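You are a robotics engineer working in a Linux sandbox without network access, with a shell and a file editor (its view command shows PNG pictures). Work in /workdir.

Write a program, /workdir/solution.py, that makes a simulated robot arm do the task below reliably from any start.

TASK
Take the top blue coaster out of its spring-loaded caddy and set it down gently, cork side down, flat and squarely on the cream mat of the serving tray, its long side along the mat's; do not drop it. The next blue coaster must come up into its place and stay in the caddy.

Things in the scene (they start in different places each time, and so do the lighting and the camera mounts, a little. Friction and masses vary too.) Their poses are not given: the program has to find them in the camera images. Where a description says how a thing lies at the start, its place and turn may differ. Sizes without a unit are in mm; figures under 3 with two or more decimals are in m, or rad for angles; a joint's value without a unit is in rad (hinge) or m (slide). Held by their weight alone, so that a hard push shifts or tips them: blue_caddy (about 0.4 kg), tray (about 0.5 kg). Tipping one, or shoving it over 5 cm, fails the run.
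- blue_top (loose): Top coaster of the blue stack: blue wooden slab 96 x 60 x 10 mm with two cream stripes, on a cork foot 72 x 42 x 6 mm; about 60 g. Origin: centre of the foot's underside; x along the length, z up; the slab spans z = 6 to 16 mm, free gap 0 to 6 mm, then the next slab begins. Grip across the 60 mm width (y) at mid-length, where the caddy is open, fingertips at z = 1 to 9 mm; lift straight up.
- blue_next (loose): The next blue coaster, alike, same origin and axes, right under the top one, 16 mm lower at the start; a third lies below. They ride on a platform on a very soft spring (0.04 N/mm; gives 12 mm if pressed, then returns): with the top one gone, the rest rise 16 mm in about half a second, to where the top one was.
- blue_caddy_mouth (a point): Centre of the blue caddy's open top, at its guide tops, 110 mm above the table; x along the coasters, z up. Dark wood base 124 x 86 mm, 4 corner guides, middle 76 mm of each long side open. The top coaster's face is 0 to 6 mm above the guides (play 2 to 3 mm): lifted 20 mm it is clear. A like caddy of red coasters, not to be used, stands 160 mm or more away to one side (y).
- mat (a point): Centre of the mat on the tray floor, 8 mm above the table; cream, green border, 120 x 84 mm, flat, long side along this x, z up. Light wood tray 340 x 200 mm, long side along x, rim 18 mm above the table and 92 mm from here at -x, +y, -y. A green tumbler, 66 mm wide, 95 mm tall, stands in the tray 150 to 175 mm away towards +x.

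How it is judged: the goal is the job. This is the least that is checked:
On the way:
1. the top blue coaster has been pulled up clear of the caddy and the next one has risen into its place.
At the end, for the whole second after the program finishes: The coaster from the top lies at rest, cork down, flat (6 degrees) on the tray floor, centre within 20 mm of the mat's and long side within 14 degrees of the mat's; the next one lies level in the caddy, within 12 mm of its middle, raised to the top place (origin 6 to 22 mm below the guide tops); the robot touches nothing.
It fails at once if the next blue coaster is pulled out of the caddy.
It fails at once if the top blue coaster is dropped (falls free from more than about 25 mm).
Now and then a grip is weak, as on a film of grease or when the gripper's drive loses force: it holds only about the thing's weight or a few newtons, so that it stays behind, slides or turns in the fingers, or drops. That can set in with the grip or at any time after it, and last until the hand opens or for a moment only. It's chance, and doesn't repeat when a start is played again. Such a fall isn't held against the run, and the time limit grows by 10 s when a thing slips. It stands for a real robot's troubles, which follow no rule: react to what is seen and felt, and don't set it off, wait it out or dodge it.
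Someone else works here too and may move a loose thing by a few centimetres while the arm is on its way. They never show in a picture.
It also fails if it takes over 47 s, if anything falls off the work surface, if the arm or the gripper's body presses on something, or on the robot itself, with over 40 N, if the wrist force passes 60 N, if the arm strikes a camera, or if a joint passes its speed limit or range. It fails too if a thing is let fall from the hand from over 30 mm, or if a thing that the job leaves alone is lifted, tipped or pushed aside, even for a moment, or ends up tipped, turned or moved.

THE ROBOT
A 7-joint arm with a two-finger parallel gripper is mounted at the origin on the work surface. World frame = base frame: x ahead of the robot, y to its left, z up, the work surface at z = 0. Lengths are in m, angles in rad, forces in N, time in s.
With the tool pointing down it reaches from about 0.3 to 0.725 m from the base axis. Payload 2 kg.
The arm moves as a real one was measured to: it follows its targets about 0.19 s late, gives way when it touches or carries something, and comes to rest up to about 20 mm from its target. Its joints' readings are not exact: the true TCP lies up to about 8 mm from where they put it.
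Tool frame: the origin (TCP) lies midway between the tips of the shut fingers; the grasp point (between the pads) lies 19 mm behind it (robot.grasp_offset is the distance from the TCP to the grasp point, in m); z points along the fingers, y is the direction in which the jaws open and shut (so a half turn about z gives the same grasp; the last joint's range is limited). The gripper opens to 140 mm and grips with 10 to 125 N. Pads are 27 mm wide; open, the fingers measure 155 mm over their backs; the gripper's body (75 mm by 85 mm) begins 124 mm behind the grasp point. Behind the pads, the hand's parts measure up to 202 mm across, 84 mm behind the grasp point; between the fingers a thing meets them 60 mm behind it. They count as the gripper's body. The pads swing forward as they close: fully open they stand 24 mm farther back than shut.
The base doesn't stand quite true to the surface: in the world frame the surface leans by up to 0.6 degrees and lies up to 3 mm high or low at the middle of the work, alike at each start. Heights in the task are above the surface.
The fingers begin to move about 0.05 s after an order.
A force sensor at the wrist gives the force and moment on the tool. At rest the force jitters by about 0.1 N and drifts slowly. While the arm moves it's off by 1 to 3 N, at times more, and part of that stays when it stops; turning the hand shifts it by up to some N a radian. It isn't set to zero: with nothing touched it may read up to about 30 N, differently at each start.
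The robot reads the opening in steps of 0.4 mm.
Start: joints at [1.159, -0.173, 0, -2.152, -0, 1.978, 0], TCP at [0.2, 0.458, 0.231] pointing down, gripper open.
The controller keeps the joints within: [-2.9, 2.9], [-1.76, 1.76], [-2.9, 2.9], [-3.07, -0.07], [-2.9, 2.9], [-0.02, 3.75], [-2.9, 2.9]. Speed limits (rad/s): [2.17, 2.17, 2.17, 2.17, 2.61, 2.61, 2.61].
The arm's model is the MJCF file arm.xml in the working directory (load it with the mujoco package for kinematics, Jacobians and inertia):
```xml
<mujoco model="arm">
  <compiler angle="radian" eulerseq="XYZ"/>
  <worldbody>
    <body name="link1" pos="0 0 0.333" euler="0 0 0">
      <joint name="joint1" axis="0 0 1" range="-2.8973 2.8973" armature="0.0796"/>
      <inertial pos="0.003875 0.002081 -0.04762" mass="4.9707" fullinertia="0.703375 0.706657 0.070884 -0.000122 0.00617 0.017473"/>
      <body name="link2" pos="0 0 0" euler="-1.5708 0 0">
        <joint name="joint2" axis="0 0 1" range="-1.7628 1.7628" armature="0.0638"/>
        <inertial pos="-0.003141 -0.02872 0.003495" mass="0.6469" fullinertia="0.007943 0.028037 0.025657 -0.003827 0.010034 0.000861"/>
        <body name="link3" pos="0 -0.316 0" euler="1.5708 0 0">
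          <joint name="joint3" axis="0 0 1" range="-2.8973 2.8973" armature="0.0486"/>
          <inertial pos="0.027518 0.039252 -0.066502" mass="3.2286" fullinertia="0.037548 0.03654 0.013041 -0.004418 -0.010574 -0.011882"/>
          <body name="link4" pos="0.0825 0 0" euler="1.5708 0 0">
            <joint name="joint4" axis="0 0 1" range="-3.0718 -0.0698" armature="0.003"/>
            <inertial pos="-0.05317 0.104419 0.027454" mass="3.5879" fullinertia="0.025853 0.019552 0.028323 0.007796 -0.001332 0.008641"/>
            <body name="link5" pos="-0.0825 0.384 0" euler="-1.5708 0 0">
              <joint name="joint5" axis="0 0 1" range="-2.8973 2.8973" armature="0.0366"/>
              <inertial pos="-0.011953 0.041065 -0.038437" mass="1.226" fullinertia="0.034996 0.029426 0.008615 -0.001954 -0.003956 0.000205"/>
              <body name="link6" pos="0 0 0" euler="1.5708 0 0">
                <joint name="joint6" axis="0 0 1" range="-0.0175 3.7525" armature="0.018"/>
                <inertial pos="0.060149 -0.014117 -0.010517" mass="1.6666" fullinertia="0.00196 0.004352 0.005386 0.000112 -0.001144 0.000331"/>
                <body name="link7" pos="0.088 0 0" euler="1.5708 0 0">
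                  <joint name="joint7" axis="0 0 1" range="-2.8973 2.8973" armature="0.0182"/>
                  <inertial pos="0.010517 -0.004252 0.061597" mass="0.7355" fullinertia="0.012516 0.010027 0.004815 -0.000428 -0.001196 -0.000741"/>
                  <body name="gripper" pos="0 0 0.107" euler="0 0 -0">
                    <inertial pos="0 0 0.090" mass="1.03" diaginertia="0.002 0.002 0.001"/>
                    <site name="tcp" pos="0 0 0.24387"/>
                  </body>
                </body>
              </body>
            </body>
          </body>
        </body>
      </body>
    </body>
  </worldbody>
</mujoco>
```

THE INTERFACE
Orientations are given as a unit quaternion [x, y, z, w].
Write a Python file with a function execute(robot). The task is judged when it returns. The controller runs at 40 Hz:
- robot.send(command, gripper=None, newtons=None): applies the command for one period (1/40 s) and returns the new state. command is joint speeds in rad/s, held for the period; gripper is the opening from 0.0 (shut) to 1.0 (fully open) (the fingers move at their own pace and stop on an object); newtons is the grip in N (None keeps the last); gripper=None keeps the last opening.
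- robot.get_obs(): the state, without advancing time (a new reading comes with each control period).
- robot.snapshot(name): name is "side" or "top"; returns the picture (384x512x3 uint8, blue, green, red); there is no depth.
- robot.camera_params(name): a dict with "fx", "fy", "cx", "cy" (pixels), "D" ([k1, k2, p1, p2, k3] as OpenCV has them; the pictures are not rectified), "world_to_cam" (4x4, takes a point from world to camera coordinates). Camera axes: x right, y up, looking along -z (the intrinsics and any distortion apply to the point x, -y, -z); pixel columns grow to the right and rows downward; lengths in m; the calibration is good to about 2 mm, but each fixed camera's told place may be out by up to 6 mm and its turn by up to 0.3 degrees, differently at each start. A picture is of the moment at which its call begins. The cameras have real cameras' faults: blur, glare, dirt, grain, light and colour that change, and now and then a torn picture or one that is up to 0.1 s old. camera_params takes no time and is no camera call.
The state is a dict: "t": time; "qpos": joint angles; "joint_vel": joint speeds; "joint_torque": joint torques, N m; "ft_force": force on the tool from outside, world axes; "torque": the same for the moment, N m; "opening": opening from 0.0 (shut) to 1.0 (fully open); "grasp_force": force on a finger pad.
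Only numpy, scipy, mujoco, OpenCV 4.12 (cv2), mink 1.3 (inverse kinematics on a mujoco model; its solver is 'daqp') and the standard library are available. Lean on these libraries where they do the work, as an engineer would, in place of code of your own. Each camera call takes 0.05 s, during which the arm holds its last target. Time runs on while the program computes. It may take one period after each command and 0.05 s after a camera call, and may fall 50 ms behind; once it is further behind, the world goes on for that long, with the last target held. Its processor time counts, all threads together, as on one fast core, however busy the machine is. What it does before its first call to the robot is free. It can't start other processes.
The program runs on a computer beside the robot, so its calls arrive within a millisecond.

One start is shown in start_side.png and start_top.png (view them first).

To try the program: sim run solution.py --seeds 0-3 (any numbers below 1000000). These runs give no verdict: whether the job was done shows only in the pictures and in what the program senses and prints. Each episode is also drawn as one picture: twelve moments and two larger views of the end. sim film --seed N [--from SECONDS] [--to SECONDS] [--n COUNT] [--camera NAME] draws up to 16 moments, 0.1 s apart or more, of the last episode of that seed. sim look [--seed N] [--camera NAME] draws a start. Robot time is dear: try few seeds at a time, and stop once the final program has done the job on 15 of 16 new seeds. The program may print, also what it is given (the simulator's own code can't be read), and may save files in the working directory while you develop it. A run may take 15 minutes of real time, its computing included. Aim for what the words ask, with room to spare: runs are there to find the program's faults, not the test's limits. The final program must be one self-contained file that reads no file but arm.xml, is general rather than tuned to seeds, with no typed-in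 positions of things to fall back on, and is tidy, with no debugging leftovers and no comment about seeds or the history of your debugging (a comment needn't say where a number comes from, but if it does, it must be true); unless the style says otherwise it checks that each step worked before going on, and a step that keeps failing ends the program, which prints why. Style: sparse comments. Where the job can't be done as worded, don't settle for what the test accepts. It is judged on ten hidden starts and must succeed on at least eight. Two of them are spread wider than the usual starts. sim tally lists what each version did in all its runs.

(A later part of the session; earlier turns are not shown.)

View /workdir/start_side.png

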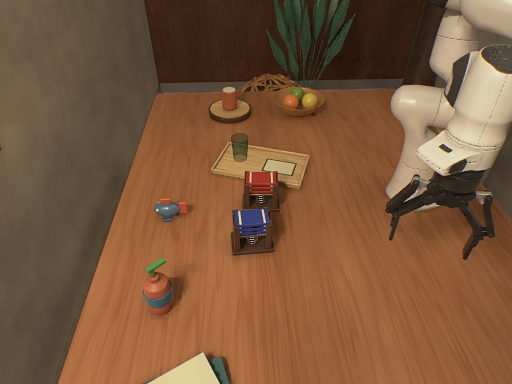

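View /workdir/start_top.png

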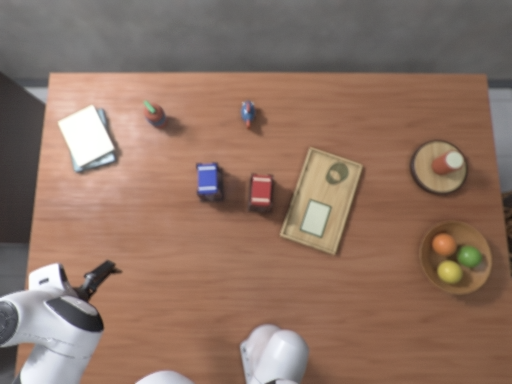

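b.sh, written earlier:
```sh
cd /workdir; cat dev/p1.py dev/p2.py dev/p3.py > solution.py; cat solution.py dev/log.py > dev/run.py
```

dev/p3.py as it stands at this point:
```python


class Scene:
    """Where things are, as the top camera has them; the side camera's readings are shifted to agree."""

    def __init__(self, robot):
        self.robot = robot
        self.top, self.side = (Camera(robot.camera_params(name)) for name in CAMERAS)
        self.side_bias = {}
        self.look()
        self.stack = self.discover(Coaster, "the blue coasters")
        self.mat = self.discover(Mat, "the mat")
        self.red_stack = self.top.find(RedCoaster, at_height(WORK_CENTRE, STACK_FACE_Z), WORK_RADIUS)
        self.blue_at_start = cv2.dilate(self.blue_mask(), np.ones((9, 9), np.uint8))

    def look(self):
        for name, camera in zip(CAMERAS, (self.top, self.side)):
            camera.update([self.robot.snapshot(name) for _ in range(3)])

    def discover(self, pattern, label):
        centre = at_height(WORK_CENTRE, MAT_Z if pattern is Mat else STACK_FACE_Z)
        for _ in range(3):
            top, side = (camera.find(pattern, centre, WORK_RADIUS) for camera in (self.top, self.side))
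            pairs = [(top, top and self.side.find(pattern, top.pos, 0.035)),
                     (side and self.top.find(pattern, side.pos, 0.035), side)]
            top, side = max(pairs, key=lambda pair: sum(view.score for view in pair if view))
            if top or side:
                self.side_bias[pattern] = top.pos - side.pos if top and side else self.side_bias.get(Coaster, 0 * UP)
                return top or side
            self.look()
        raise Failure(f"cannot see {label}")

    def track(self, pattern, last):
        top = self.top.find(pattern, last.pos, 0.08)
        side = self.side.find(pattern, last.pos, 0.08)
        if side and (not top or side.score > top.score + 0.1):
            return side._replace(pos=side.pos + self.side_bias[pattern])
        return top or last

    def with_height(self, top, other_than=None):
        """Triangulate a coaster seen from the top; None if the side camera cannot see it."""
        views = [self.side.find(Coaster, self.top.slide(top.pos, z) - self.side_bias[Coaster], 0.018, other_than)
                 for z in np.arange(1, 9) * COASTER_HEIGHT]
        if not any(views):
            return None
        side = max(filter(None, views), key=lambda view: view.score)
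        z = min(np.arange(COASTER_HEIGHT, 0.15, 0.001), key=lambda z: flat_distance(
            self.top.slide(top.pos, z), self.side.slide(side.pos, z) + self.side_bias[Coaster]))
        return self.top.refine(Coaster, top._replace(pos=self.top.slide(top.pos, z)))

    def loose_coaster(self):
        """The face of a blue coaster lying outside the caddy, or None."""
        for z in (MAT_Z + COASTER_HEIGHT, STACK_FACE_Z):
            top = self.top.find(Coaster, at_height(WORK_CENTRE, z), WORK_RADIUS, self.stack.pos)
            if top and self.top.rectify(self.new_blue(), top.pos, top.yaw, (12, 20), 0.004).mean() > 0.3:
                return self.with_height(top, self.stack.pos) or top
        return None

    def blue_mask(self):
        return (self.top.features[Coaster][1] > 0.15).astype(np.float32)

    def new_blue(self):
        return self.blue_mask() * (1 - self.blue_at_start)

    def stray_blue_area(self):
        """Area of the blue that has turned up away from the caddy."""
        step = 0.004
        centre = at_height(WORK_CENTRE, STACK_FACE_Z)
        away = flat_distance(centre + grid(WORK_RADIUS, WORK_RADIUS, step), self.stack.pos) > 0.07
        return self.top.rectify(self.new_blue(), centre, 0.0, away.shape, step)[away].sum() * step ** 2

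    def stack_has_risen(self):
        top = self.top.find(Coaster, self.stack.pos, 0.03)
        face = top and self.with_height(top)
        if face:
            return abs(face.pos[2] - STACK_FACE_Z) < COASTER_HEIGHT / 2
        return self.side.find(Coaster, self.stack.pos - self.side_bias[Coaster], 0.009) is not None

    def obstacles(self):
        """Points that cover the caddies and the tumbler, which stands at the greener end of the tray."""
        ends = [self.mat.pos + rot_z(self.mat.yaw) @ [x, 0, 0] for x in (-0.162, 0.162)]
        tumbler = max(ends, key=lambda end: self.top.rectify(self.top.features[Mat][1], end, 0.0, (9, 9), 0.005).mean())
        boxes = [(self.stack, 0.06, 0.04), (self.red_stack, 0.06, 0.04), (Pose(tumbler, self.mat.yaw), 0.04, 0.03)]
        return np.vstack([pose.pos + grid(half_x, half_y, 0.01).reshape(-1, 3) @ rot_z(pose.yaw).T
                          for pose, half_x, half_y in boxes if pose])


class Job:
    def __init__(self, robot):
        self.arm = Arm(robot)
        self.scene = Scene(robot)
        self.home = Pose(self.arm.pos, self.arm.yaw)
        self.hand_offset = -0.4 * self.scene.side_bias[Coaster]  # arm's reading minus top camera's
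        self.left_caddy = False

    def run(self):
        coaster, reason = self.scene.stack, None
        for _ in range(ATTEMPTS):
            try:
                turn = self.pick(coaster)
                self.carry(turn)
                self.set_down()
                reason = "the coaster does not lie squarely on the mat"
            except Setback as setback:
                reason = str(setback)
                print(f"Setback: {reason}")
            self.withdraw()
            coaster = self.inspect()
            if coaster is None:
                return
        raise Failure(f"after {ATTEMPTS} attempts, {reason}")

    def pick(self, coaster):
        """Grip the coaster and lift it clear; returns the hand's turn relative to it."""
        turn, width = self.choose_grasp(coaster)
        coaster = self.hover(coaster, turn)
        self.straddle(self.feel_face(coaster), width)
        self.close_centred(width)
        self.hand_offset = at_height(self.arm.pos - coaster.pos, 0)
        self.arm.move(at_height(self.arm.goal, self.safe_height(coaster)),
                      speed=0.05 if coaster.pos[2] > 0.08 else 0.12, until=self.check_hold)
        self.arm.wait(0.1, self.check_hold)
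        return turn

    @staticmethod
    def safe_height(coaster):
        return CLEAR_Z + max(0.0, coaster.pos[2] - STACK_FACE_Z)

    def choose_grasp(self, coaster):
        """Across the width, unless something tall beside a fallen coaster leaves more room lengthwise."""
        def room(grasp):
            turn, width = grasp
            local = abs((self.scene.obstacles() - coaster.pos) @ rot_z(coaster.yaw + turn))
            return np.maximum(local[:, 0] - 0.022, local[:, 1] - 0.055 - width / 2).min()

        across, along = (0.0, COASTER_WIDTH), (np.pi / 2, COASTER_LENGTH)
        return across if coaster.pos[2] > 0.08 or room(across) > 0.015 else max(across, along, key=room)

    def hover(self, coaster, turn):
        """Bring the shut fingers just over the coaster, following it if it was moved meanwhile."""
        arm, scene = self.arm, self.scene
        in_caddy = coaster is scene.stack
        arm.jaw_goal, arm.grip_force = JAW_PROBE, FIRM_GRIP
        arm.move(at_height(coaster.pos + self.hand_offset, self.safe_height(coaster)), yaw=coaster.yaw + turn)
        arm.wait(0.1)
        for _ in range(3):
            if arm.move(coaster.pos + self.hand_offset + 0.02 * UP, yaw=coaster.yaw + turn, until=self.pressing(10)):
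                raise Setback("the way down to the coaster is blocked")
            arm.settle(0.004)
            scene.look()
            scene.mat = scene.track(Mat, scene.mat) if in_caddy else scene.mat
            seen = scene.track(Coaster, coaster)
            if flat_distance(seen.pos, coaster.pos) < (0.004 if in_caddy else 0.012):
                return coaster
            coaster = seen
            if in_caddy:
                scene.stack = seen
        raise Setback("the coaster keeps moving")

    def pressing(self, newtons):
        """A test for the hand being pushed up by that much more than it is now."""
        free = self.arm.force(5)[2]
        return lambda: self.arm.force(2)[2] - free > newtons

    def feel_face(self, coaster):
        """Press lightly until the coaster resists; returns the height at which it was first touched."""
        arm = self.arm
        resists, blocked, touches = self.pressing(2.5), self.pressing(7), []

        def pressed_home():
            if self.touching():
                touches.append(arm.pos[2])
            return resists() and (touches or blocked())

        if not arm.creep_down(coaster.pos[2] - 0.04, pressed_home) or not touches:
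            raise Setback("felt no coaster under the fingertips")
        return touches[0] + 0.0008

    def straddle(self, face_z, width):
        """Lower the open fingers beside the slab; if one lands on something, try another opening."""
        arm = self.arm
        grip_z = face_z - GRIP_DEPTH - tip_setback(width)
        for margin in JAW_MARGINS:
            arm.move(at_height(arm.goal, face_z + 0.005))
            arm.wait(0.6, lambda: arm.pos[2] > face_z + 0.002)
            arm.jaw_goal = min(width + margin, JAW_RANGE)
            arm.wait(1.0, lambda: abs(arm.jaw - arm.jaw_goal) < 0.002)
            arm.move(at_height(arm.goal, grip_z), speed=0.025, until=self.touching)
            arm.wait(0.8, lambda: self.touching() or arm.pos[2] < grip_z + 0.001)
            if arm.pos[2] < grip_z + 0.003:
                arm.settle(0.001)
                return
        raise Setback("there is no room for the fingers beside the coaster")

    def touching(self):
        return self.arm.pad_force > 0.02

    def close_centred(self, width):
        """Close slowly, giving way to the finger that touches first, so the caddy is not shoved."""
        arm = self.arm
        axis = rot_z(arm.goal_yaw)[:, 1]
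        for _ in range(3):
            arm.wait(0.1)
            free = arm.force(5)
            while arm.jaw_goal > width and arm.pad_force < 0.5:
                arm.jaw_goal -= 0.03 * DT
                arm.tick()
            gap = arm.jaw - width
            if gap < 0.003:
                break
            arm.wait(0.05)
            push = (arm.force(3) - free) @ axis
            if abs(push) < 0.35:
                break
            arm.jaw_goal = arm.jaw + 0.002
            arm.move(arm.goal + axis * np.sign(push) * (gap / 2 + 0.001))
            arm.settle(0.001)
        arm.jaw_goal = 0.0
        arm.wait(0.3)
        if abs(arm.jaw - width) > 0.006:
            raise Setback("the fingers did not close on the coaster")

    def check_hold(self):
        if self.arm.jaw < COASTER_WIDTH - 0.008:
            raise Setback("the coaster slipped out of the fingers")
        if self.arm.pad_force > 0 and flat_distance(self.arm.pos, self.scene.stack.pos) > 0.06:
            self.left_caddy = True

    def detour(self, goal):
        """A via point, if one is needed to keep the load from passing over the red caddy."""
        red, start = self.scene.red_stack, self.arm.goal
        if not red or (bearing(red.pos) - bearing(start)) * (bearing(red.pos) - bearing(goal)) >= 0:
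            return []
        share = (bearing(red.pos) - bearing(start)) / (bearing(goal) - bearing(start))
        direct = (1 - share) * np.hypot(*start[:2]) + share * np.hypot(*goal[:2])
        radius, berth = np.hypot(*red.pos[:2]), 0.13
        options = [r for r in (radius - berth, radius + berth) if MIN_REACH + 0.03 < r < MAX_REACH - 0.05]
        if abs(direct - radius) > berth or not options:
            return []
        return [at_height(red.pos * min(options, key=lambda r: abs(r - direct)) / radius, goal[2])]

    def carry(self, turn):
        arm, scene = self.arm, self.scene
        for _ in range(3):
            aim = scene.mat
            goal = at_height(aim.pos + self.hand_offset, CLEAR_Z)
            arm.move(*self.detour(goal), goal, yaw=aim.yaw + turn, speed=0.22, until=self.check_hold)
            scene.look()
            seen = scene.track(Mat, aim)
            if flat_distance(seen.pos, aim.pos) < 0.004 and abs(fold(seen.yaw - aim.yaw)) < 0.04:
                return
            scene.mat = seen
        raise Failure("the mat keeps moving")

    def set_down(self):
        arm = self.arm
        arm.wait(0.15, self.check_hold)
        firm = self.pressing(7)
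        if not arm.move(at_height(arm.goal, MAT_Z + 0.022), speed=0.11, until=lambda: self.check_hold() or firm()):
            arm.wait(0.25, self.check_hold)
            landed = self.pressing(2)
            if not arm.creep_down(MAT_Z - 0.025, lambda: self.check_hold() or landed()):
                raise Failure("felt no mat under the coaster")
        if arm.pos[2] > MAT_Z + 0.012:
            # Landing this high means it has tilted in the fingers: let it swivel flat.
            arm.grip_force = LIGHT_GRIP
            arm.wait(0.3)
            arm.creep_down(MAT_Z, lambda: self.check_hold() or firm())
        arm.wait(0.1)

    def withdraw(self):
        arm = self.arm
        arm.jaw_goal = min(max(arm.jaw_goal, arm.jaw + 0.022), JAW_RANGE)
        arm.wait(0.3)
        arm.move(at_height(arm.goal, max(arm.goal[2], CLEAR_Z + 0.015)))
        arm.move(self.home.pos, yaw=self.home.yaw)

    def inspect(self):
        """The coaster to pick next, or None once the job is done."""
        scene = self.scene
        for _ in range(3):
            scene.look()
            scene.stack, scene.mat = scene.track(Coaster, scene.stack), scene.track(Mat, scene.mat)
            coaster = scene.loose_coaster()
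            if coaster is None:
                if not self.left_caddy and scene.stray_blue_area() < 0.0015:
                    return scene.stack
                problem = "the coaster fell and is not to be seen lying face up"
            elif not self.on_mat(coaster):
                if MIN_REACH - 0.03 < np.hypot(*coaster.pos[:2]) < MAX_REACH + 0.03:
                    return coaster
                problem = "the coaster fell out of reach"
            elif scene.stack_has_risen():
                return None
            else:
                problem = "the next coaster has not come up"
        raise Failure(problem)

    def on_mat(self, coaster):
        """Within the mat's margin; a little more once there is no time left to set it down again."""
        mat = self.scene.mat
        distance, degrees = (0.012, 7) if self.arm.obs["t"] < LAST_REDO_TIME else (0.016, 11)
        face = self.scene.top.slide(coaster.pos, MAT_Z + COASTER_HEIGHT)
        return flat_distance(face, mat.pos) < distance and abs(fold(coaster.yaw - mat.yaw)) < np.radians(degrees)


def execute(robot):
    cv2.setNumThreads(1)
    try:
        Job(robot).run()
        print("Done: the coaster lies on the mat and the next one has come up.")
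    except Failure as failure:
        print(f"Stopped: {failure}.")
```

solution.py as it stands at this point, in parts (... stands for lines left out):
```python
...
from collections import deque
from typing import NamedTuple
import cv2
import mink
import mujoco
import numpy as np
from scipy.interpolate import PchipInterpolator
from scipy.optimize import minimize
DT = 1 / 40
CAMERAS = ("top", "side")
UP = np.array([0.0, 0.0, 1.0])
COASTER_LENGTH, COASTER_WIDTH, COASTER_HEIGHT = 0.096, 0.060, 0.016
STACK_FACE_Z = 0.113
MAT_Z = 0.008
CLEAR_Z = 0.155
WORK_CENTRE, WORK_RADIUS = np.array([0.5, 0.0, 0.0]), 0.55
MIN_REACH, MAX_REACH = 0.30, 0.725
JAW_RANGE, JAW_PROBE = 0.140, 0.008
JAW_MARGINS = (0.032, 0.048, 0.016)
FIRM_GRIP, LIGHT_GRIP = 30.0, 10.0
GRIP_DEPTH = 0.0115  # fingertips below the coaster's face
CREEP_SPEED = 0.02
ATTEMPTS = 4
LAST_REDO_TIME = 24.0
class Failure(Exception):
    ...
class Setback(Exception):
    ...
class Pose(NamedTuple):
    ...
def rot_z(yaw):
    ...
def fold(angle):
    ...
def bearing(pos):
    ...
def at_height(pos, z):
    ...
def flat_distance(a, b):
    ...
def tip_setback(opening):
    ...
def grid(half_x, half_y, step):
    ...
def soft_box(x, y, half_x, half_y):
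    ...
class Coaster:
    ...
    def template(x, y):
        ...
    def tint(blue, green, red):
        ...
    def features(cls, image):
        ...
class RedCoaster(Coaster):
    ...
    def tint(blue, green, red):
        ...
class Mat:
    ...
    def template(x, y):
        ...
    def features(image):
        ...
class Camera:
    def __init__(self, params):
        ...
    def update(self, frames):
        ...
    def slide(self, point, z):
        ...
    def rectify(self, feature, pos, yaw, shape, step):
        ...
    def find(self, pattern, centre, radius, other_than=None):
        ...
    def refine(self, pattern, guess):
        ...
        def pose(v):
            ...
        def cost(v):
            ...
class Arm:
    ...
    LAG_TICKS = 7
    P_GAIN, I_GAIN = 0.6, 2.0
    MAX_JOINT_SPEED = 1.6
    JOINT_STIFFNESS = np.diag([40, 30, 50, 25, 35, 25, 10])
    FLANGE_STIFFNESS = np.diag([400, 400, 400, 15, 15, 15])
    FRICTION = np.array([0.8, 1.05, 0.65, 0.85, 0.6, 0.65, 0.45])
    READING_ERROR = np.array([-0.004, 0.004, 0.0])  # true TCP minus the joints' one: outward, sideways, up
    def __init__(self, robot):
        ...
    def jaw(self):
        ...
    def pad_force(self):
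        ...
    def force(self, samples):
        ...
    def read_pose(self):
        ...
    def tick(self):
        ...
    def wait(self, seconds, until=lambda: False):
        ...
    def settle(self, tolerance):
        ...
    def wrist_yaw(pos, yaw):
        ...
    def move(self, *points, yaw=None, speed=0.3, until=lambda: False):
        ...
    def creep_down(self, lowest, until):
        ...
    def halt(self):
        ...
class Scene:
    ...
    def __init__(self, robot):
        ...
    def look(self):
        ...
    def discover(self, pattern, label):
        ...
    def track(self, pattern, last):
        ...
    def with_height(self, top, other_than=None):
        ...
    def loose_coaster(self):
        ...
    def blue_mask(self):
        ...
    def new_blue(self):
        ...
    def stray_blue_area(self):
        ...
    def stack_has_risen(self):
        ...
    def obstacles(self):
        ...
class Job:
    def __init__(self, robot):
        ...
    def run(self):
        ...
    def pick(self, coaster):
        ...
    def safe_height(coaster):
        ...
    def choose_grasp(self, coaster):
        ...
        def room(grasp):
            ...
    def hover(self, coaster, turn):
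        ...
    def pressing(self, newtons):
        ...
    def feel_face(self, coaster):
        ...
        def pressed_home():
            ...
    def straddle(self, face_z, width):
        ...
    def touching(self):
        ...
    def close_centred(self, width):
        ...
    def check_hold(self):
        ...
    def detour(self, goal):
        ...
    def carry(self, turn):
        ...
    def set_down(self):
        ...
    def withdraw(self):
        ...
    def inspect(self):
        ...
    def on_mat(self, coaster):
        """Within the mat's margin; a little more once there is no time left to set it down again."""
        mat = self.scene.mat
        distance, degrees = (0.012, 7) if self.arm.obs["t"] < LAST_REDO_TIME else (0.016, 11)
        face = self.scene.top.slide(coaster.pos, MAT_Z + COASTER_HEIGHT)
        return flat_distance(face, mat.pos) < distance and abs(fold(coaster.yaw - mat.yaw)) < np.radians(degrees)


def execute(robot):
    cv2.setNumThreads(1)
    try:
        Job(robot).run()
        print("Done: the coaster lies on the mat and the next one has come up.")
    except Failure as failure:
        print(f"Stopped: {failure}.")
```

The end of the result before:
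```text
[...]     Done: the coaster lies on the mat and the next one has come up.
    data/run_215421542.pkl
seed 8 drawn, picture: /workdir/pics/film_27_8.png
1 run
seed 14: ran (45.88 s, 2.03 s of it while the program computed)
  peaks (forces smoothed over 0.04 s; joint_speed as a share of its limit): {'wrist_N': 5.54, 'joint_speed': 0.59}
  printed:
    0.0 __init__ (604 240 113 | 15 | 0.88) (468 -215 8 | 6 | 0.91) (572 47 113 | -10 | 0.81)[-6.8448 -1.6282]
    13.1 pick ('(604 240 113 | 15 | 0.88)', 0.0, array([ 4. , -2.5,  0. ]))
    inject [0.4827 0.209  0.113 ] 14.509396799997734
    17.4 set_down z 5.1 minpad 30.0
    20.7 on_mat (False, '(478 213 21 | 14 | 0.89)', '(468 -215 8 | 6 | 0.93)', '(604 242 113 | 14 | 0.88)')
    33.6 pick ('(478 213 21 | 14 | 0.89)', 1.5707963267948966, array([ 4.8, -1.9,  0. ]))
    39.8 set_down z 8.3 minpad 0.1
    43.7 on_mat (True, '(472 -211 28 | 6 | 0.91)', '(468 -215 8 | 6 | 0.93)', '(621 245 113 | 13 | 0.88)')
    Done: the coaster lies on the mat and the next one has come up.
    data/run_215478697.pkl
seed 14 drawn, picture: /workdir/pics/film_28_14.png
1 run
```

```bash
cd /workdir; python - <<'E'
s=open('dev/p3.py').read()
s=s[:s.index("    def feel_face")]+'''    def feel_face(self, coaster):
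        """The height at which the fingertips first touch the coaster."""
        resists = self.pressing(4)
        if not self.arm.creep_down(coaster.pos[2] - 0.035, lambda: self.touching() or resists()) or not self.touching():
            raise Setback("felt no coaster under the fingertips")
        return self.arm.pos[2] + 0.0008

'''+s[s.index("    def straddle"):]
open('dev/p3.py','w').write(s)
E
cat > dev/drop.py <<'E'
_ch=Job.check_hold;_st={'n':0}
def _h(self):
    a=self.arm
    if not _st['n'] and flat_distance(a.pos,self.scene.stack.pos)>DIST:
        _st['n']=1;a.jaw_goal=.063
    elif 0<_st['n']<6:
        _st['n']+=1
        if _st['n']==6:a.jaw_goal=0
    return _ch(self)
Job.check_hold=_h
E
sh dev/b.sh; (cat dev/run.py; echo DIST=0.08; cat dev/drop.py) > dev/d1.py;(cat dev/run.py; echo DIST=0.007; cat dev/drop.py) > dev/d2.py; sim run dev/d1.py --seeds 8; sim run dev/d2.py --seeds 8
```

View /workdir/pics/film_28_14.png

```text
seed 8: ran (36.45 s, 1.88 s of it while the program computed)
  peaks (forces smoothed over 0.04 s; joint_speed as a share of its limit): {'wrist_N': 5.82, 'joint_speed': 0.54}
  printed:
    0.0 __init__ (439 129 113 | 11 | 0.90) (532 -253 8 | -13 | 0.92) (558 290 113 | -20 | 0.77)[4.2583 5.1694]
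    10.9 pick ('(439 129 113 | 11 | 0.90)', 0.0, array([-2.8,  1.2,  0. ]))
    Setback: the coaster slipped out of the fingers
    14.9 on_mat (False, '(519 -16 16 | 5 | 0.91)', '(532 -253 8 | -13 | 0.93)', '(439 129 113 | 11 | 0.91)')
    26.1 pick ('(519 -16 16 | 5 | 0.91)', 0.0, array([-1.7,  1.2,  0. ]))
    30.3 set_down z 14.9 minpad 0.0
    34.3 on_mat (True, '(532 -259 23 | -14 | 0.91)', '(532 -253 8 | -13 | 0.93)', '(439 129 113 | 11 | 0.92)')
    Done: the coaster lies on the mat and the next one has come up.
    data/run_215655231.pkl
seed 8 drawn, picture: /workdir/pics/film_29_8.png
1 run
seed 8: ran (35.5 s, 2.15 s of it while the program computed)
  peaks (forces smoothed over 0.04 s; joint_speed as a share of its limit): {'wrist_N': 3.57, 'joint_speed': 0.54}
  printed:
    0.0 __init__ (439 129 113 | 11 | 0.90) (532 -253 8 | -13 | 0.92) (558 290 113 | -20 | 0.77)[4.2583 5.1694]
    10.9 pick ('(439 129 113 | 11 | 0.90)', 0.0, array([-2.8,  1.2,  0. ]))
    Setback: the coaster slipped out of the fingers
    24.6 pick ('(439 129 113 | 11 | 0.85)', 0.0, array([-3. ,  1.4,  0. ]))
    29.3 set_down z 13.4 minpad 0.0
    33.4 on_mat (True, '(530 -260 22 | -14 | 0.91)', '(532 -253 8 | -13 | 0.93)', '(439 130 113 | 11 | 0.85)')
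    Done: the coaster lies on the mat and the next one has come up.
    data/run_215702118.pkl
seed 8 drawn, picture: /workdir/pics/film_30_8.png
1 run
```

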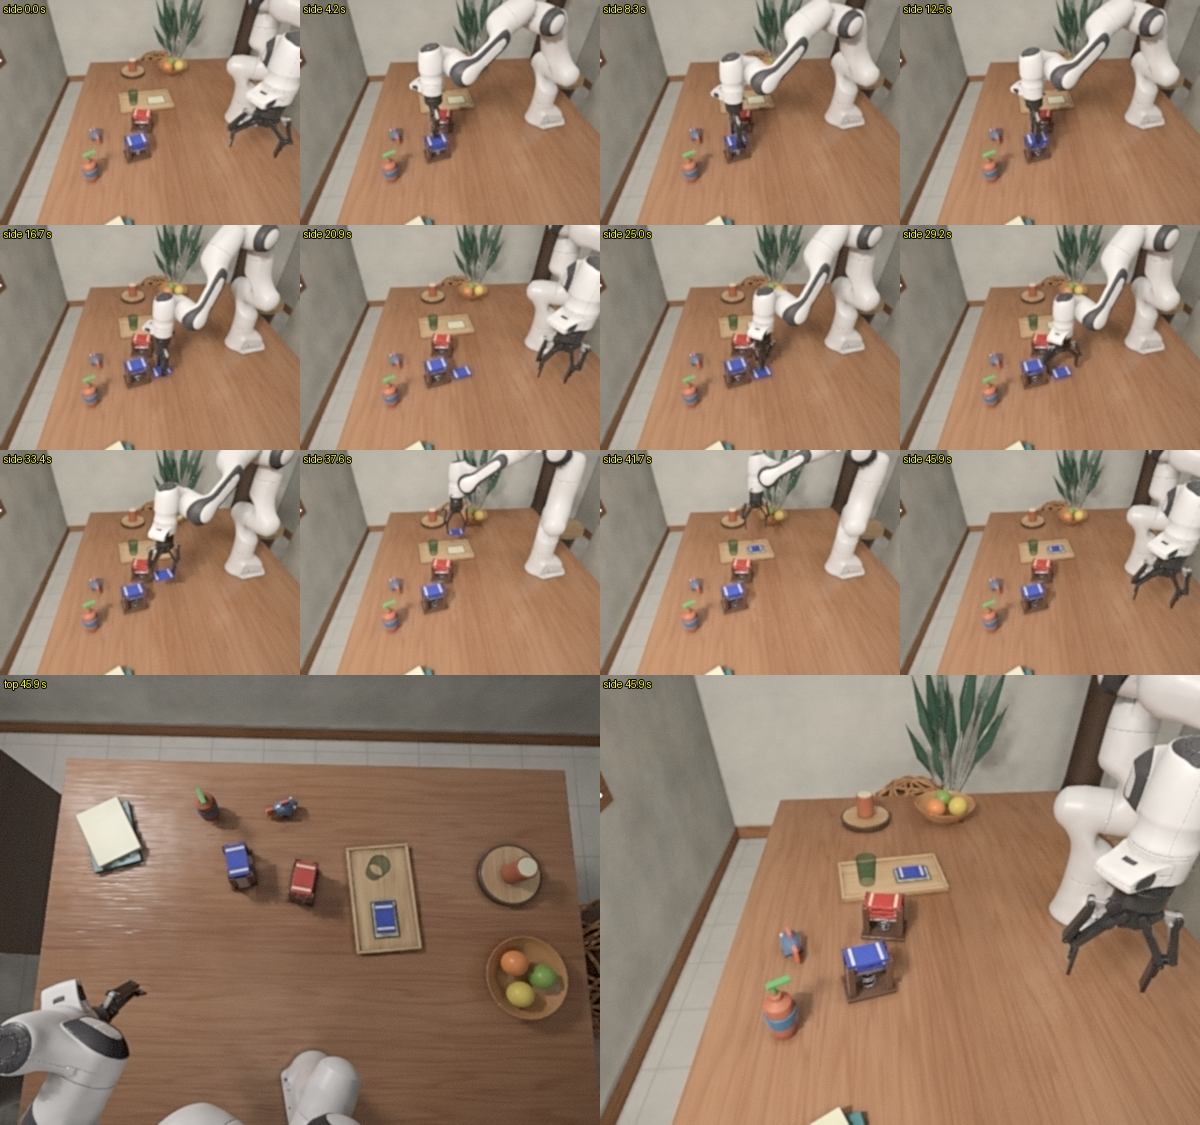

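```bash
cd /workdir; python - <<'E'
s=open('dev/p3.py').read()
old=s[s.index("        face = self.scene.top.slide"):s.index("\n\ndef execute")]
if 'print' not in old:
    s=s.replace(old,'''        off = flat_distance(self.scene.top.slide(coaster.pos, MAT_Z + COASTER_HEIGHT), mat.pos)
        askew = np.degrees(abs(fold(coaster.yaw - mat.yaw)))
        print(f"The coaster lies {off * 1000:.0f} mm from the mat's centre, turned by {askew:.0f} degrees.")
        return off < distance and askew < degrees
''')
open('dev/p3.py','w').write(s)
E
sh dev/b.sh; cat solution.py
```

```text
"""Serve the top blue coaster from its spring-loaded caddy onto the tray's mat."""
from collections import deque
from typing import NamedTuple

import cv2
import mink
import mujoco
import numpy as np
from scipy.interpolate import PchipInterpolator
from scipy.optimize import minimize

DT = 1 / 40
CAMERAS = ("top", "side")
UP = np.array([0.0, 0.0, 1.0])

COASTER_LENGTH, COASTER_WIDTH, COASTER_HEIGHT = 0.096, 0.060, 0.016
STACK_FACE_Z = 0.113
MAT_Z = 0.008
CLEAR_Z = 0.155
WORK_CENTRE, WORK_RADIUS = np.array([0.5, 0.0, 0.0]), 0.55
MIN_REACH, MAX_REACH = 0.30, 0.725

JAW_RANGE, JAW_PROBE = 0.140, 0.008
JAW_MARGINS = (0.032, 0.048, 0.016)
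FIRM_GRIP, LIGHT_GRIP = 30.0, 10.0
GRIP_DEPTH = 0.0115  # fingertips below the coaster's face
CREEP_SPEED = 0.02
ATTEMPTS = 4
LAST_REDO_TIME = 24.0


class Failure(Exception):
    """The job cannot go on."""


class Setback(Exception):
    """A step failed, but is worth another try."""


class Pose(NamedTuple):
    pos: np.ndarray
    yaw: float
    score: float = 1.0


def rot_z(yaw):
    c, s = np.cos(yaw), np.sin(yaw)
    return np.array([[c, -s, 0], [s, c, 0], [0, 0, 1]])


def fold(angle):
    """Wrap an angle for things that look alike after a half turn."""
    return (angle + np.pi / 2) % np.pi - np.pi / 2


def bearing(pos):
    return np.arctan2(pos[1], pos[0])


def at_height(pos, z):
    return np.array([pos[0], pos[1], z])


def flat_distance(a, b):
    return np.linalg.norm((a - b)[..., :2], axis=-1)


def tip_setback(opening):
    """How far the fingertips stand behind the TCP, as they swing on 100 mm links."""
    return 0.1 - np.sqrt(0.1 ** 2 - (opening / 2 - 0.006) ** 2)


def grid(half_x, half_y, step):
    nx, ny = round(half_x / step), round(half_y / step)
    y, x = np.mgrid[-ny:ny + 1, -nx:nx + 1] * step
    return np.stack([x, y, np.zeros_like(x)], -1)


def soft_box(x, y, half_x, half_y):
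    edge = 0.003
    return (1 + np.tanh((half_x - abs(x)) / edge)) * (1 + np.tanh((half_y - abs(y)) / edge)) / 4


class Coaster:
    """Pattern of a coaster's face: thin lines to fit it, and a colour to tell it apart."""
    window = (0.054, 0.036)
    fit_window = (0.044, 0.036)
    min_score = 0.55

    @staticmethod
    def template(x, y):
        return soft_box(abs(x) - 0.0335, y, 0.0035, 0.028), soft_box(x, y, 0.048, 0.030)

    @staticmethod
    def tint(blue, green, red):
        return (blue - np.maximum(red, green)) / (blue + 20)

    @classmethod
    def features(cls, image):
        blue, green, red = cv2.split(image)
        kernel = np.ones((7, 7), np.uint8)
        tint = np.clip(cls.tint(blue, green, red), 0, 0.3)
        return (cv2.morphologyEx(green, cv2.MORPH_TOPHAT, kernel),
                cv2.morphologyEx(tint, cv2.MORPH_CLOSE, kernel))


class RedCoaster(Coaster):
    @staticmethod
    def tint(blue, green, red):
        return (red - green + np.minimum(blue - green, 0)) / (red + 20)


class Mat:
    window = (0.072, 0.054)
    fit_window = (0.068, 0.050)
    min_score = 0.62

    @staticmethod
    def template(x, y):
        face = soft_box(x, y, 0.060, 0.042)
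        return face - soft_box(x, y, 0.056, 0.038), face

    @staticmethod
    def features(image):
        blue, green, red = cv2.split(image)
        return (cv2.morphologyEx(red, cv2.MORPH_BLACKHAT, np.ones((5, 5), np.uint8)),
                np.clip((blue + green) / (2 * red + 10), 0.7, 1.1))


class Camera:
    def __init__(self, params):
        extrinsic = np.diag([1.0, -1.0, -1.0]) @ np.asarray(params["world_to_cam"])[:3]
        self.rot, self.shift = extrinsic[:, :3], extrinsic[:, 3]
        self.origin = -self.rot.T @ self.shift
        self.matrix = np.array([[params["fx"], 0, params["cx"]], [0, params["fy"], params["cy"]], [0, 0, 1]])
        self.distortion = np.asarray(params["D"], float)
        self.features = {}

    def update(self, frames):
        image = cv2.undistort(np.median(frames, axis=0).astype(np.float32), self.matrix, self.distortion)
        self.features = {pattern: pattern.features(image) for pattern in (Coaster, RedCoaster, Mat)}

    def slide(self, point, z):
        """The point at height z on the same line of sight."""
        ray = point - self.origin
        return self.origin + ray * (z - self.origin[2]) / ray[2]

    def rectify(self, feature, pos, yaw, shape, step):
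        """Resample a picture on a level grid centred on pos and turned by yaw."""
        axes = rot_z(yaw)[:, :2] * step
        corner = pos - axes @ [(shape[1] - 1) / 2, (shape[0] - 1) / 2]
        homography = self.matrix @ np.c_[self.rot @ axes, self.rot @ corner + self.shift]
        return cv2.warpPerspective(feature, homography, shape[::-1], flags=cv2.INTER_LINEAR | cv2.WARP_INVERSE_MAP)

    def find(self, pattern, centre, radius, other_than=None):
        """Best match of the pattern in the level plane through centre, or None."""
        step = 0.003
        points = grid(*pattern.window, step)
        templates = [t.astype(np.float32) for t in pattern.template(points[..., 0], points[..., 1])]
        offsets = grid(radius, radius, step)
        outside = np.linalg.norm(offsets, axis=-1) > radius
        shape = tuple(np.add(offsets.shape[:2], points.shape[:2]) - 1)
        # A little noise keeps the normalised correlation near zero where the picture is blank.
        noise = np.random.default_rng(0).standard_normal(shape, np.float32)
        best = Pose(centre, 0.0, 0.0)
        for yaw in np.radians(np.arange(-90, 90, 7.5)):
            views = [self.rectify(feature, centre, yaw, shape, step) + floor * noise
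                     for feature, floor in zip(self.features[pattern], (0.5, 0.004))]
            lines, colour = (cv2.matchTemplate(v, t, cv2.TM_CCOEFF_NORMED).clip(0) for v, t in zip(views, templates))
            score = np.where(outside, 0, np.sqrt(lines * colour))
            if other_than is not None:
                taken = (self.slide(other_than, centre[2]) - centre) @ rot_z(yaw)
                score[flat_distance(offsets, taken) < 0.04] = 0
            peak = np.unravel_index(score.argmax(), score.shape)
            if score[peak] > best.score:
                best = Pose(centre + rot_z(yaw) @ offsets[peak], yaw, float(score[peak]))
        return self.refine(pattern, best) if best.score > pattern.min_score else None

    def refine(self, pattern, guess):
        step = 0.0015
        points = grid(*pattern.fit_window, step)
        template = pattern.template(points[..., 0], points[..., 1])[0]
        template -= template.mean()

        def pose(v):
            return guess.pos + [v[0] * 1e-3, v[1] * 1e-3, 0], guess.yaw + np.radians(v[2])

        def cost(v):
            patch = self.rectify(self.features[pattern][0], *pose(v), template.shape, step)
            return -np.mean(patch * template) / (patch.std() + 1e-6)

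        fit = minimize(cost, np.zeros(3), method="Nelder-Mead",
                       options={"initial_simplex": 2 * np.eye(4, 3), "xatol": 0.1, "maxfev": 120})
        return Pose(*pose(fit.x), guess.score)


class Arm:
    """Moves the downward-pointing hand, making up for the joints' friction and sag."""
    LAG_TICKS = 7
    P_GAIN, I_GAIN = 0.6, 2.0
    MAX_JOINT_SPEED = 1.6
    JOINT_STIFFNESS = np.diag([40, 30, 50, 25, 35, 25, 10])
    FLANGE_STIFFNESS = np.diag([400, 400, 400, 15, 15, 15])
    FRICTION = np.array([0.8, 1.05, 0.65, 0.85, 0.6, 0.65, 0.45])
    READING_ERROR = np.array([-0.004, 0.004, 0.0])  # true TCP minus the joints' one: outward, sideways, up

    def __init__(self, robot):
        model = mujoco.MjModel.from_xml_path("arm.xml")
        self.plan, self.actual = mink.Configuration(model), mink.Configuration(model)
        self.reach = mink.FrameTask("tcp", "site", position_cost=1.0, orientation_cost=0.5)
        self.posture = mink.PostureTask(model, cost=[0, 0, 0.01, 0, 0, 0, 0])
        self.limits = [mink.ConfigurationLimit(model, min_distance_from_limits=0.08)]
        self.robot = robot
        self.obs = robot.get_obs()
        self.target = np.array(self.obs["qpos"])
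        self.plan.update(self.target)
        self.posture.set_target(self.target)
        self.history = deque([self.target] * self.LAG_TICKS, self.LAG_TICKS)
        self.forces = deque([self.obs["ft_force"]], 8)
        self.trim = np.zeros(7)
        self.jaw_goal, self.grip_force = self.jaw, FIRM_GRIP
        self.read_pose()
        self.goal, self.goal_yaw = self.pos, self.yaw

    @property
    def jaw(self):
        return self.obs["opening"] * JAW_RANGE

    @property
    def pad_force(self):
        return self.obs["grasp_force"]

    def force(self, samples):
        return np.mean(list(self.forces)[-samples:], axis=0)

    def read_pose(self):
        self.actual.update(self.obs["qpos"])
        tcp = self.actual.get_transform_frame_to_world("tcp", "site").as_matrix()
        self.pos = tcp[:3, 3] + rot_z(bearing(tcp[:3, 3])) @ self.READING_ERROR
        self.yaw = np.arctan2(tcp[1, 0], tcp[0, 0])

    def tick(self):
        rotation = mink.SO3.from_matrix(rot_z(self.goal_yaw) @ np.diag([1.0, -1.0, -1.0]))
        position = self.goal - rot_z(bearing(self.goal)) @ self.READING_ERROR
        self.reach.set_target(mink.SE3.from_rotation_and_translation(rotation, position))
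        for _ in range(2):
            step = mink.solve_ik(self.plan, [self.reach, self.posture], DT, "daqp", 1e-6, limits=self.limits)
            self.plan.integrate_inplace(step, DT)
        error = self.history[0] - self.obs["qpos"]
        heading = np.tanh(((self.plan.q - self.history[-1]) / DT + 2.5 * error) / 0.01)
        self.history.append(self.plan.q)
        self.trim = np.clip(self.trim + self.I_GAIN * DT * error, -0.08, 0.08)
        jacobian = self.plan.get_frame_jacobian("gripper", "body")
        stiffness = self.JOINT_STIFFNESS + jacobian.T @ self.FLANGE_STIFFNESS @ jacobian
        wanted = self.plan.q + self.trim + self.P_GAIN * error + np.linalg.solve(stiffness, self.FRICTION * heading)
        speed = (wanted - self.target) / DT
        speed /= max(1.0, abs(speed).max() / self.MAX_JOINT_SPEED)
        self.target = self.target + speed * DT
        self.obs = self.robot.send(speed, gripper=self.jaw_goal / JAW_RANGE, newtons=self.grip_force)
        self.forces.append(self.obs["ft_force"])
        self.read_pose()

    def wait(self, seconds, until=lambda: False):
        for _ in range(round(seconds / DT)):
            self.tick()
            if until():
                return True
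        return False

    def settle(self, tolerance):
        self.wait(1.0, lambda: np.linalg.norm(self.pos - self.goal) < tolerance
                  and abs(self.obs["joint_vel"]).max() < 15 * tolerance)

    @staticmethod
    def wrist_yaw(pos, yaw):
        """Of the yaws that give the same grasp, the one that keeps the last joint nearest its middle."""
        return bearing(pos) + fold(yaw - bearing(pos))

    def move(self, *points, yaw=None, speed=0.3, until=lambda: False):
        """Glide through the points, swinging round the base; True if stopped by `until`."""
        path = np.array([self.goal, *points])
        along = np.r_[0, np.cumsum(np.linalg.norm(np.diff(path, axis=0), axis=1) + 1e-6)]
        polar = np.array([[np.hypot(*p[:2]), bearing(p), p[2]] for p in path])
        curve = PchipInterpolator(along / along[-1], polar)
        start_yaw = self.goal_yaw
        turn = 0.0 if yaw is None else self.wrist_yaw(path[-1], yaw) - start_yaw
        swing = polar[-1, 1] - polar[0, 1]
        seconds = max(along[-1] / speed, np.sqrt(along[-1] / 0.12), abs(swing) / 0.7, abs(turn - swing) / 0.8, 0.25)
        for u in np.linspace(0, 1, int(seconds / DT) + 1)[1:]:
            s = u ** 3 * (10 - 15 * u + 6 * u * u)
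            radius, angle, z = curve(s)
            self.goal = np.array([radius * np.cos(angle), radius * np.sin(angle), z])
            self.goal_yaw = start_yaw + s * turn
            self.tick()
            if until():
                self.halt()
                return True
        return False

    def creep_down(self, lowest, until):
        while self.goal[2] > lowest:
            self.goal = self.goal - UP * CREEP_SPEED * DT
            self.tick()
            if until():
                self.halt()
                return True
        return False

    def halt(self):
        self.goal = at_height(self.goal, max(self.goal[2], self.pos[2]))


class Scene:
    """Where things are, as the top camera has them; the side camera's readings are shifted to agree."""

    def __init__(self, robot):
        self.robot = robot
        self.top, self.side = (Camera(robot.camera_params(name)) for name in CAMERAS)
        self.side_bias = {}
        self.look()
        self.stack = self.discover(Coaster, "the blue coasters")
        self.mat = self.discover(Mat, "the mat")
        self.red_stack = self.top.find(RedCoaster, at_height(WORK_CENTRE, STACK_FACE_Z), WORK_RADIUS)
        self.blue_at_start = cv2.dilate(self.blue_mask(), np.ones((9, 9), np.uint8))

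    def look(self):
        for name, camera in zip(CAMERAS, (self.top, self.side)):
            camera.update([self.robot.snapshot(name) for _ in range(3)])

    def discover(self, pattern, label):
        centre = at_height(WORK_CENTRE, MAT_Z if pattern is Mat else STACK_FACE_Z)
        for _ in range(3):
            top, side = (camera.find(pattern, centre, WORK_RADIUS) for camera in (self.top, self.side))
            pairs = [(top, top and self.side.find(pattern, top.pos, 0.035)),
                     (side and self.top.find(pattern, side.pos, 0.035), side)]
            top, side = max(pairs, key=lambda pair: sum(view.score for view in pair if view))
            if top or side:
                self.side_bias[pattern] = top.pos - side.pos if top and side else self.side_bias.get(Coaster, 0 * UP)
                return top or side
            self.look()
        raise Failure(f"cannot see {label}")

    def track(self, pattern, last):
        top = self.top.find(pattern, last.pos, 0.08)
        side = self.side.find(pattern, last.pos, 0.08)
        if side and (not top or side.score > top.score + 0.1):
            return side._replace(pos=side.pos + self.side_bias[pattern])
        return top or last

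    def with_height(self, top, other_than=None):
        """Triangulate a coaster seen from the top; None if the side camera cannot see it."""
        views = [self.side.find(Coaster, self.top.slide(top.pos, z) - self.side_bias[Coaster], 0.018, other_than)
                 for z in np.arange(1, 9) * COASTER_HEIGHT]
        if not any(views):
            return None
        side = max(filter(None, views), key=lambda view: view.score)
        z = min(np.arange(COASTER_HEIGHT, 0.15, 0.001), key=lambda z: flat_distance(
            self.top.slide(top.pos, z), self.side.slide(side.pos, z) + self.side_bias[Coaster]))
        return self.top.refine(Coaster, top._replace(pos=self.top.slide(top.pos, z)))

    def loose_coaster(self):
        """The face of a blue coaster lying outside the caddy, or None."""
        for z in (MAT_Z + COASTER_HEIGHT, STACK_FACE_Z):
            top = self.top.find(Coaster, at_height(WORK_CENTRE, z), WORK_RADIUS, self.stack.pos)
            if top and self.top.rectify(self.new_blue(), top.pos, top.yaw, (12, 20), 0.004).mean() > 0.3:
                return self.with_height(top, self.stack.pos) or top
        return None

    def blue_mask(self):
        return (self.top.features[Coaster][1] > 0.15).astype(np.float32)

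    def new_blue(self):
        return self.blue_mask() * (1 - self.blue_at_start)

    def stray_blue_area(self):
        """Area of the blue that has turned up away from the caddy."""
        step = 0.004
        centre = at_height(WORK_CENTRE, STACK_FACE_Z)
        away = flat_distance(centre + grid(WORK_RADIUS, WORK_RADIUS, step), self.stack.pos) > 0.07
        return self.top.rectify(self.new_blue(), centre, 0.0, away.shape, step)[away].sum() * step ** 2

    def stack_has_risen(self):
        top = self.top.find(Coaster, self.stack.pos, 0.03)
        face = top and self.with_height(top)
        if face:
            return abs(face.pos[2] - STACK_FACE_Z) < COASTER_HEIGHT / 2
        return self.side.find(Coaster, self.stack.pos - self.side_bias[Coaster], 0.009) is not None

    def obstacles(self):
        """Points that cover the caddies and the tumbler, which stands at the greener end of the tray."""
        ends = [self.mat.pos + rot_z(self.mat.yaw) @ [x, 0, 0] for x in (-0.162, 0.162)]
        tumbler = max(ends, key=lambda end: self.top.rectify(self.top.features[Mat][1], end, 0.0, (9, 9), 0.005).mean())
        boxes = [(self.stack, 0.06, 0.04), (self.red_stack, 0.06, 0.04), (Pose(tumbler, self.mat.yaw), 0.04, 0.03)]
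        return np.vstack([pose.pos + grid(half_x, half_y, 0.01).reshape(-1, 3) @ rot_z(pose.yaw).T
                          for pose, half_x, half_y in boxes if pose])


class Job:
    def __init__(self, robot):
        self.arm = Arm(robot)
        self.scene = Scene(robot)
        self.home = Pose(self.arm.pos, self.arm.yaw)
        self.hand_offset = -0.4 * self.scene.side_bias[Coaster]  # arm's reading minus top camera's
        self.left_caddy = False

    def run(self):
        coaster, reason = self.scene.stack, None
        for _ in range(ATTEMPTS):
            try:
                turn = self.pick(coaster)
                self.carry(turn)
                self.set_down()
                reason = "the coaster does not lie squarely on the mat"
            except Setback as setback:
                reason = str(setback)
                print(f"Setback: {reason}")
            self.withdraw()
            coaster = self.inspect()
            if coaster is None:
                return
        raise Failure(f"after {ATTEMPTS} attempts, {reason}")

    def pick(self, coaster):
        """Grip the coaster and lift it clear; returns the hand's turn relative to it."""
        turn, width = self.choose_grasp(coaster)
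        coaster = self.hover(coaster, turn)
        self.straddle(self.feel_face(coaster), width)
        self.close_centred(width)
        self.hand_offset = at_height(self.arm.pos - coaster.pos, 0)
        self.arm.move(at_height(self.arm.goal, self.safe_height(coaster)),
                      speed=0.05 if coaster.pos[2] > 0.08 else 0.12, until=self.check_hold)
        self.arm.wait(0.1, self.check_hold)
        return turn

    @staticmethod
    def safe_height(coaster):
        return CLEAR_Z + max(0.0, coaster.pos[2] - STACK_FACE_Z)

    def choose_grasp(self, coaster):
        """Across the width, unless something tall beside a fallen coaster leaves more room lengthwise."""
        def room(grasp):
            turn, width = grasp
            local = abs((self.scene.obstacles() - coaster.pos) @ rot_z(coaster.yaw + turn))
            return np.maximum(local[:, 0] - 0.022, local[:, 1] - 0.055 - width / 2).min()

        across, along = (0.0, COASTER_WIDTH), (np.pi / 2, COASTER_LENGTH)
        return across if coaster.pos[2] > 0.08 or room(across) > 0.015 else max(across, along, key=room)

    def hover(self, coaster, turn):
        """Bring the shut fingers just over the coaster, following it if it was moved meanwhile."""
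        arm, scene = self.arm, self.scene
        in_caddy = coaster is scene.stack
        arm.jaw_goal, arm.grip_force = JAW_PROBE, FIRM_GRIP
        arm.move(at_height(coaster.pos + self.hand_offset, self.safe_height(coaster)), yaw=coaster.yaw + turn)
        arm.wait(0.1)
        for _ in range(3):
            if arm.move(coaster.pos + self.hand_offset + 0.02 * UP, yaw=coaster.yaw + turn, until=self.pressing(10)):
                raise Setback("the way down to the coaster is blocked")
            arm.settle(0.004)
            scene.look()
            scene.mat = scene.track(Mat, scene.mat) if in_caddy else scene.mat
            seen = scene.track(Coaster, coaster)
            if flat_distance(seen.pos, coaster.pos) < (0.004 if in_caddy else 0.012):
                return coaster
            coaster = seen
            if in_caddy:
                scene.stack = seen
        raise Setback("the coaster keeps moving")

    def pressing(self, newtons):
        """A test for the hand being pushed up by that much more than it is now."""
        free = self.arm.force(5)[2]
        return lambda: self.arm.force(2)[2] - free > newtons

    def feel_face(self, coaster):
        """The height at which the fingertips first touch the coaster."""
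        resists = self.pressing(4)
        if not self.arm.creep_down(coaster.pos[2] - 0.035, lambda: self.touching() or resists()) or not self.touching():
            raise Setback("felt no coaster under the fingertips")
        return self.arm.pos[2] + 0.0008

    def straddle(self, face_z, width):
        """Lower the open fingers beside the slab; if one lands on something, try another opening."""
        arm = self.arm
        grip_z = face_z - GRIP_DEPTH - tip_setback(width)
        for margin in JAW_MARGINS:
            arm.move(at_height(arm.goal, face_z + 0.005))
            arm.wait(0.6, lambda: arm.pos[2] > face_z + 0.002)
            arm.jaw_goal = min(width + margin, JAW_RANGE)
            arm.wait(1.0, lambda: abs(arm.jaw - arm.jaw_goal) < 0.002)
            arm.move(at_height(arm.goal, grip_z), speed=0.025, until=self.touching)
            arm.wait(0.8, lambda: self.touching() or arm.pos[2] < grip_z + 0.001)
            if arm.pos[2] < grip_z + 0.003:
                arm.settle(0.001)
                return
        raise Setback("there is no room for the fingers beside the coaster")

    def touching(self):
        return self.arm.pad_force > 0.02

    def close_centred(self, width):
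        """Close slowly, giving way to the finger that touches first, so the caddy is not shoved."""
        arm = self.arm
        axis = rot_z(arm.goal_yaw)[:, 1]
        for _ in range(3):
            arm.wait(0.1)
            free = arm.force(5)
            while arm.jaw_goal > width and arm.pad_force < 0.5:
                arm.jaw_goal -= 0.03 * DT
                arm.tick()
            gap = arm.jaw - width
            if gap < 0.003:
                break
            arm.wait(0.05)
            push = (arm.force(3) - free) @ axis
            if abs(push) < 0.35:
                break
            arm.jaw_goal = arm.jaw + 0.002
            arm.move(arm.goal + axis * np.sign(push) * (gap / 2 + 0.001))
            arm.settle(0.001)
        arm.jaw_goal = 0.0
        arm.wait(0.3)
        if abs(arm.jaw - width) > 0.006:
            raise Setback("the fingers did not close on the coaster")

    def check_hold(self):
        if self.arm.jaw < COASTER_WIDTH - 0.008:
            raise Setback("the coaster slipped out of the fingers")
        if self.arm.pad_force > 0 and flat_distance(self.arm.pos, self.scene.stack.pos) > 0.06:
            self.left_caddy = True

    def detour(self, goal):
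        """A via point, if one is needed to keep the load from passing over the red caddy."""
        red, start = self.scene.red_stack, self.arm.goal
        if not red or (bearing(red.pos) - bearing(start)) * (bearing(red.pos) - bearing(goal)) >= 0:
            return []
        share = (bearing(red.pos) - bearing(start)) / (bearing(goal) - bearing(start))
        direct = (1 - share) * np.hypot(*start[:2]) + share * np.hypot(*goal[:2])
        radius, berth = np.hypot(*red.pos[:2]), 0.13
        options = [r for r in (radius - berth, radius + berth) if MIN_REACH + 0.03 < r < MAX_REACH - 0.05]
        if abs(direct - radius) > berth or not options:
            return []
        return [at_height(red.pos * min(options, key=lambda r: abs(r - direct)) / radius, goal[2])]

    def carry(self, turn):
        arm, scene = self.arm, self.scene
        for _ in range(3):
            aim = scene.mat
            goal = at_height(aim.pos + self.hand_offset, CLEAR_Z)
            arm.move(*self.detour(goal), goal, yaw=aim.yaw + turn, speed=0.22, until=self.check_hold)
            scene.look()
            seen = scene.track(Mat, aim)
            if flat_distance(seen.pos, aim.pos) < 0.004 and abs(fold(seen.yaw - aim.yaw)) < 0.04:
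                return
            scene.mat = seen
        raise Failure("the mat keeps moving")

    def set_down(self):
        arm = self.arm
        arm.wait(0.15, self.check_hold)
        firm = self.pressing(7)
        if not arm.move(at_height(arm.goal, MAT_Z + 0.022), speed=0.11, until=lambda: self.check_hold() or firm()):
            arm.wait(0.25, self.check_hold)
            landed = self.pressing(2)
            if not arm.creep_down(MAT_Z - 0.025, lambda: self.check_hold() or landed()):
                raise Failure("felt no mat under the coaster")
        if arm.pos[2] > MAT_Z + 0.012:
            # Landing this high means it has tilted in the fingers: let it swivel flat.
            arm.grip_force = LIGHT_GRIP
            arm.wait(0.3)
            arm.creep_down(MAT_Z, lambda: self.check_hold() or firm())
        arm.wait(0.1)

    def withdraw(self):
        arm = self.arm
        arm.jaw_goal = min(max(arm.jaw_goal, arm.jaw + 0.022), JAW_RANGE)
        arm.wait(0.3)
        arm.move(at_height(arm.goal, max(arm.goal[2], CLEAR_Z + 0.015)))
        arm.move(self.home.pos, yaw=self.home.yaw)

    def inspect(self):
        """The coaster to pick next, or None once the job is done."""
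        scene = self.scene
        for _ in range(3):
            scene.look()
            scene.stack, scene.mat = scene.track(Coaster, scene.stack), scene.track(Mat, scene.mat)
            coaster = scene.loose_coaster()
            if coaster is None:
                if not self.left_caddy and scene.stray_blue_area() < 0.0015:
                    return scene.stack
                problem = "the coaster fell and is not to be seen lying face up"
            elif not self.on_mat(coaster):
                if MIN_REACH - 0.03 < np.hypot(*coaster.pos[:2]) < MAX_REACH + 0.03:
                    return coaster
                problem = "the coaster fell out of reach"
            elif scene.stack_has_risen():
                return None
            else:
                problem = "the next coaster has not come up"
        raise Failure(problem)

    def on_mat(self, coaster):
        """Within the mat's margin; a little more once there is no time left to set it down again."""
        mat = self.scene.mat
        distance, degrees = (0.012, 7) if self.arm.obs["t"] < LAST_REDO_TIME else (0.016, 11)
        off = flat_distance(self.scene.top.slide(coaster.pos, MAT_Z + COASTER_HEIGHT), mat.pos)
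        askew = np.degrees(abs(fold(coaster.yaw - mat.yaw)))
        print(f"The coaster lies {off * 1000:.0f} mm from the mat's centre, turned by {askew:.0f} degrees.")
        return off < distance and askew < degrees


def execute(robot):
    cv2.setNumThreads(1)
    try:
        Job(robot).run()
        print("Done: the coaster lies on the mat and the next one has come up.")
    except Failure as failure:
        print(f"Stopped: {failure}.")
```

```bash
cd /workdir; python - <<'E'
s=open('dev/p3.py').read()
if 'self.handled' not in s:
    s=s.replace("def track(self, pattern, last):","def track(self, pattern, last, radius=0.08):").replace("last.pos, 0.08)","last.pos, radius)")
    s=s.replace("scene.track(Coaster, scene.stack), scene","scene.track(Coaster, scene.stack, 0.04), scene")
    s=s.replace("        self.left_caddy = False\n","        self.handled = self.left_caddy = False\n")
    s=s.replace("        self.close_centred(width)\n","        self.handled = True\n        self.close_centred(width)\n")
    s=s.replace("            if flat_distance(seen.pos, coaster.pos) < (0.004 if in_caddy else 0.012):","            # Once handled, its height is uncertain, which the side camera would read as a shift.\n            if flat_distance(seen.pos, coaster.pos) < (0.018 if self.handled else 0.004):")
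open('dev/p3.py','w').write(s)
E
sh dev/b.sh; sim run solution.py --seeds 100-107
```

```text
seed 100: ran (21.6 s, 1.5 s of it while the program computed)
  peaks (forces smoothed over 0.04 s; joint_speed as a share of its limit): {'wrist_N': 4.43, 'joint_speed': 0.62}
  printed:
    The coaster lies 12 mm from the mat's centre, turned by 1 degrees.
    Done: the coaster lies on the mat and the next one has come up.
seed 101: ran (22.09 s, 1.49 s of it while the program computed)
  peaks (forces smoothed over 0.04 s; joint_speed as a share of its limit): {'wrist_N': 2.76, 'joint_speed': 0.53}
  printed:
    The coaster lies 3 mm from the mat's centre, turned by 0 degrees.
    Done: the coaster lies on the mat and the next one has come up.
seed 102: ran (21.38 s, 1.43 s of it while the program computed)
  peaks (forces smoothed over 0.04 s; joint_speed as a share of its limit): {'wrist_N': 3.54, 'joint_speed': 0.58}
  printed:
    The coaster lies 6 mm from the mat's centre, turned by 1 degrees.
    Done: the coaster lies on the mat and the next one has come up.
seed 103: ran (24.13 s, 1.43 s of it while the program computed)
  peaks (forces smoothed over 0.04 s; joint_speed as a share of its limit): {'wrist_N': 2.39, 'joint_speed': 0.49}
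  printed:
    The coaster lies 4 mm from the mat's centre, turned by 0 degrees.
    Done: the coaster lies on the mat and the next one has come up.
seed 104: ran (21.22 s, 1.39 s of it while the program computed)
  peaks (forces smoothed over 0.04 s; joint_speed as a share of its limit): {'wrist_N': 3.86, 'joint_speed': 0.6}
  printed:
    The coaster lies 1 mm from the mat's centre, turned by 1 degrees.
    Done: the coaster lies on the mat and the next one has come up.
seed 105: ran (22.45 s, 1.5 s of it while the program computed)
  peaks (forces smoothed over 0.04 s; joint_speed as a share of its limit): {'wrist_N': 3.35, 'joint_speed': 0.51}
  printed:
    The coaster lies 3 mm from the mat's centre, turned by 1 degrees.
    Done: the coaster lies on the mat and the next one has come up.
seed 106: ran (22.15 s, 1.48 s of it while the program computed)
  peaks (forces smoothed over 0.04 s; joint_speed as a share of its limit): {'wrist_N': 7.08, 'joint_speed': 0.73}
  printed:
    The coaster lies 5 mm from the mat's centre, turned by 0 degrees.
    Done: the coaster lies on the mat and the next one has come up.
seed 107: ran (20.98 s, 1.41 s of it while the program computed)
  peaks (forces smoothed over 0.04 s; joint_speed as a share of its limit): {'wrist_N': 2.73, 'joint_speed': 0.48}
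  printed:
    The coaster lies 2 mm from the mat's centre, turned by 1 degrees.
    Done: the coaster lies on the mat and the next one has come up.
seed 100 drawn, picture: /workdir/pics/film_38_100.png
seed 101 drawn, picture: /workdir/pics/film_38_101.png
seed 102 drawn, picture: /workdir/pics/film_38_102.png
seed 103 drawn, picture: /workdir/pics/film_38_103.png
seed 104 drawn, picture: /workdir/pics/film_38_104.png
seed 105 drawn, picture: /workdir/pics/film_38_105.png
seed 106 drawn, picture: /workdir/pics/film_38_106.png
seed 107 drawn, picture: /workdir/pics/film_38_107.png
8 run
```

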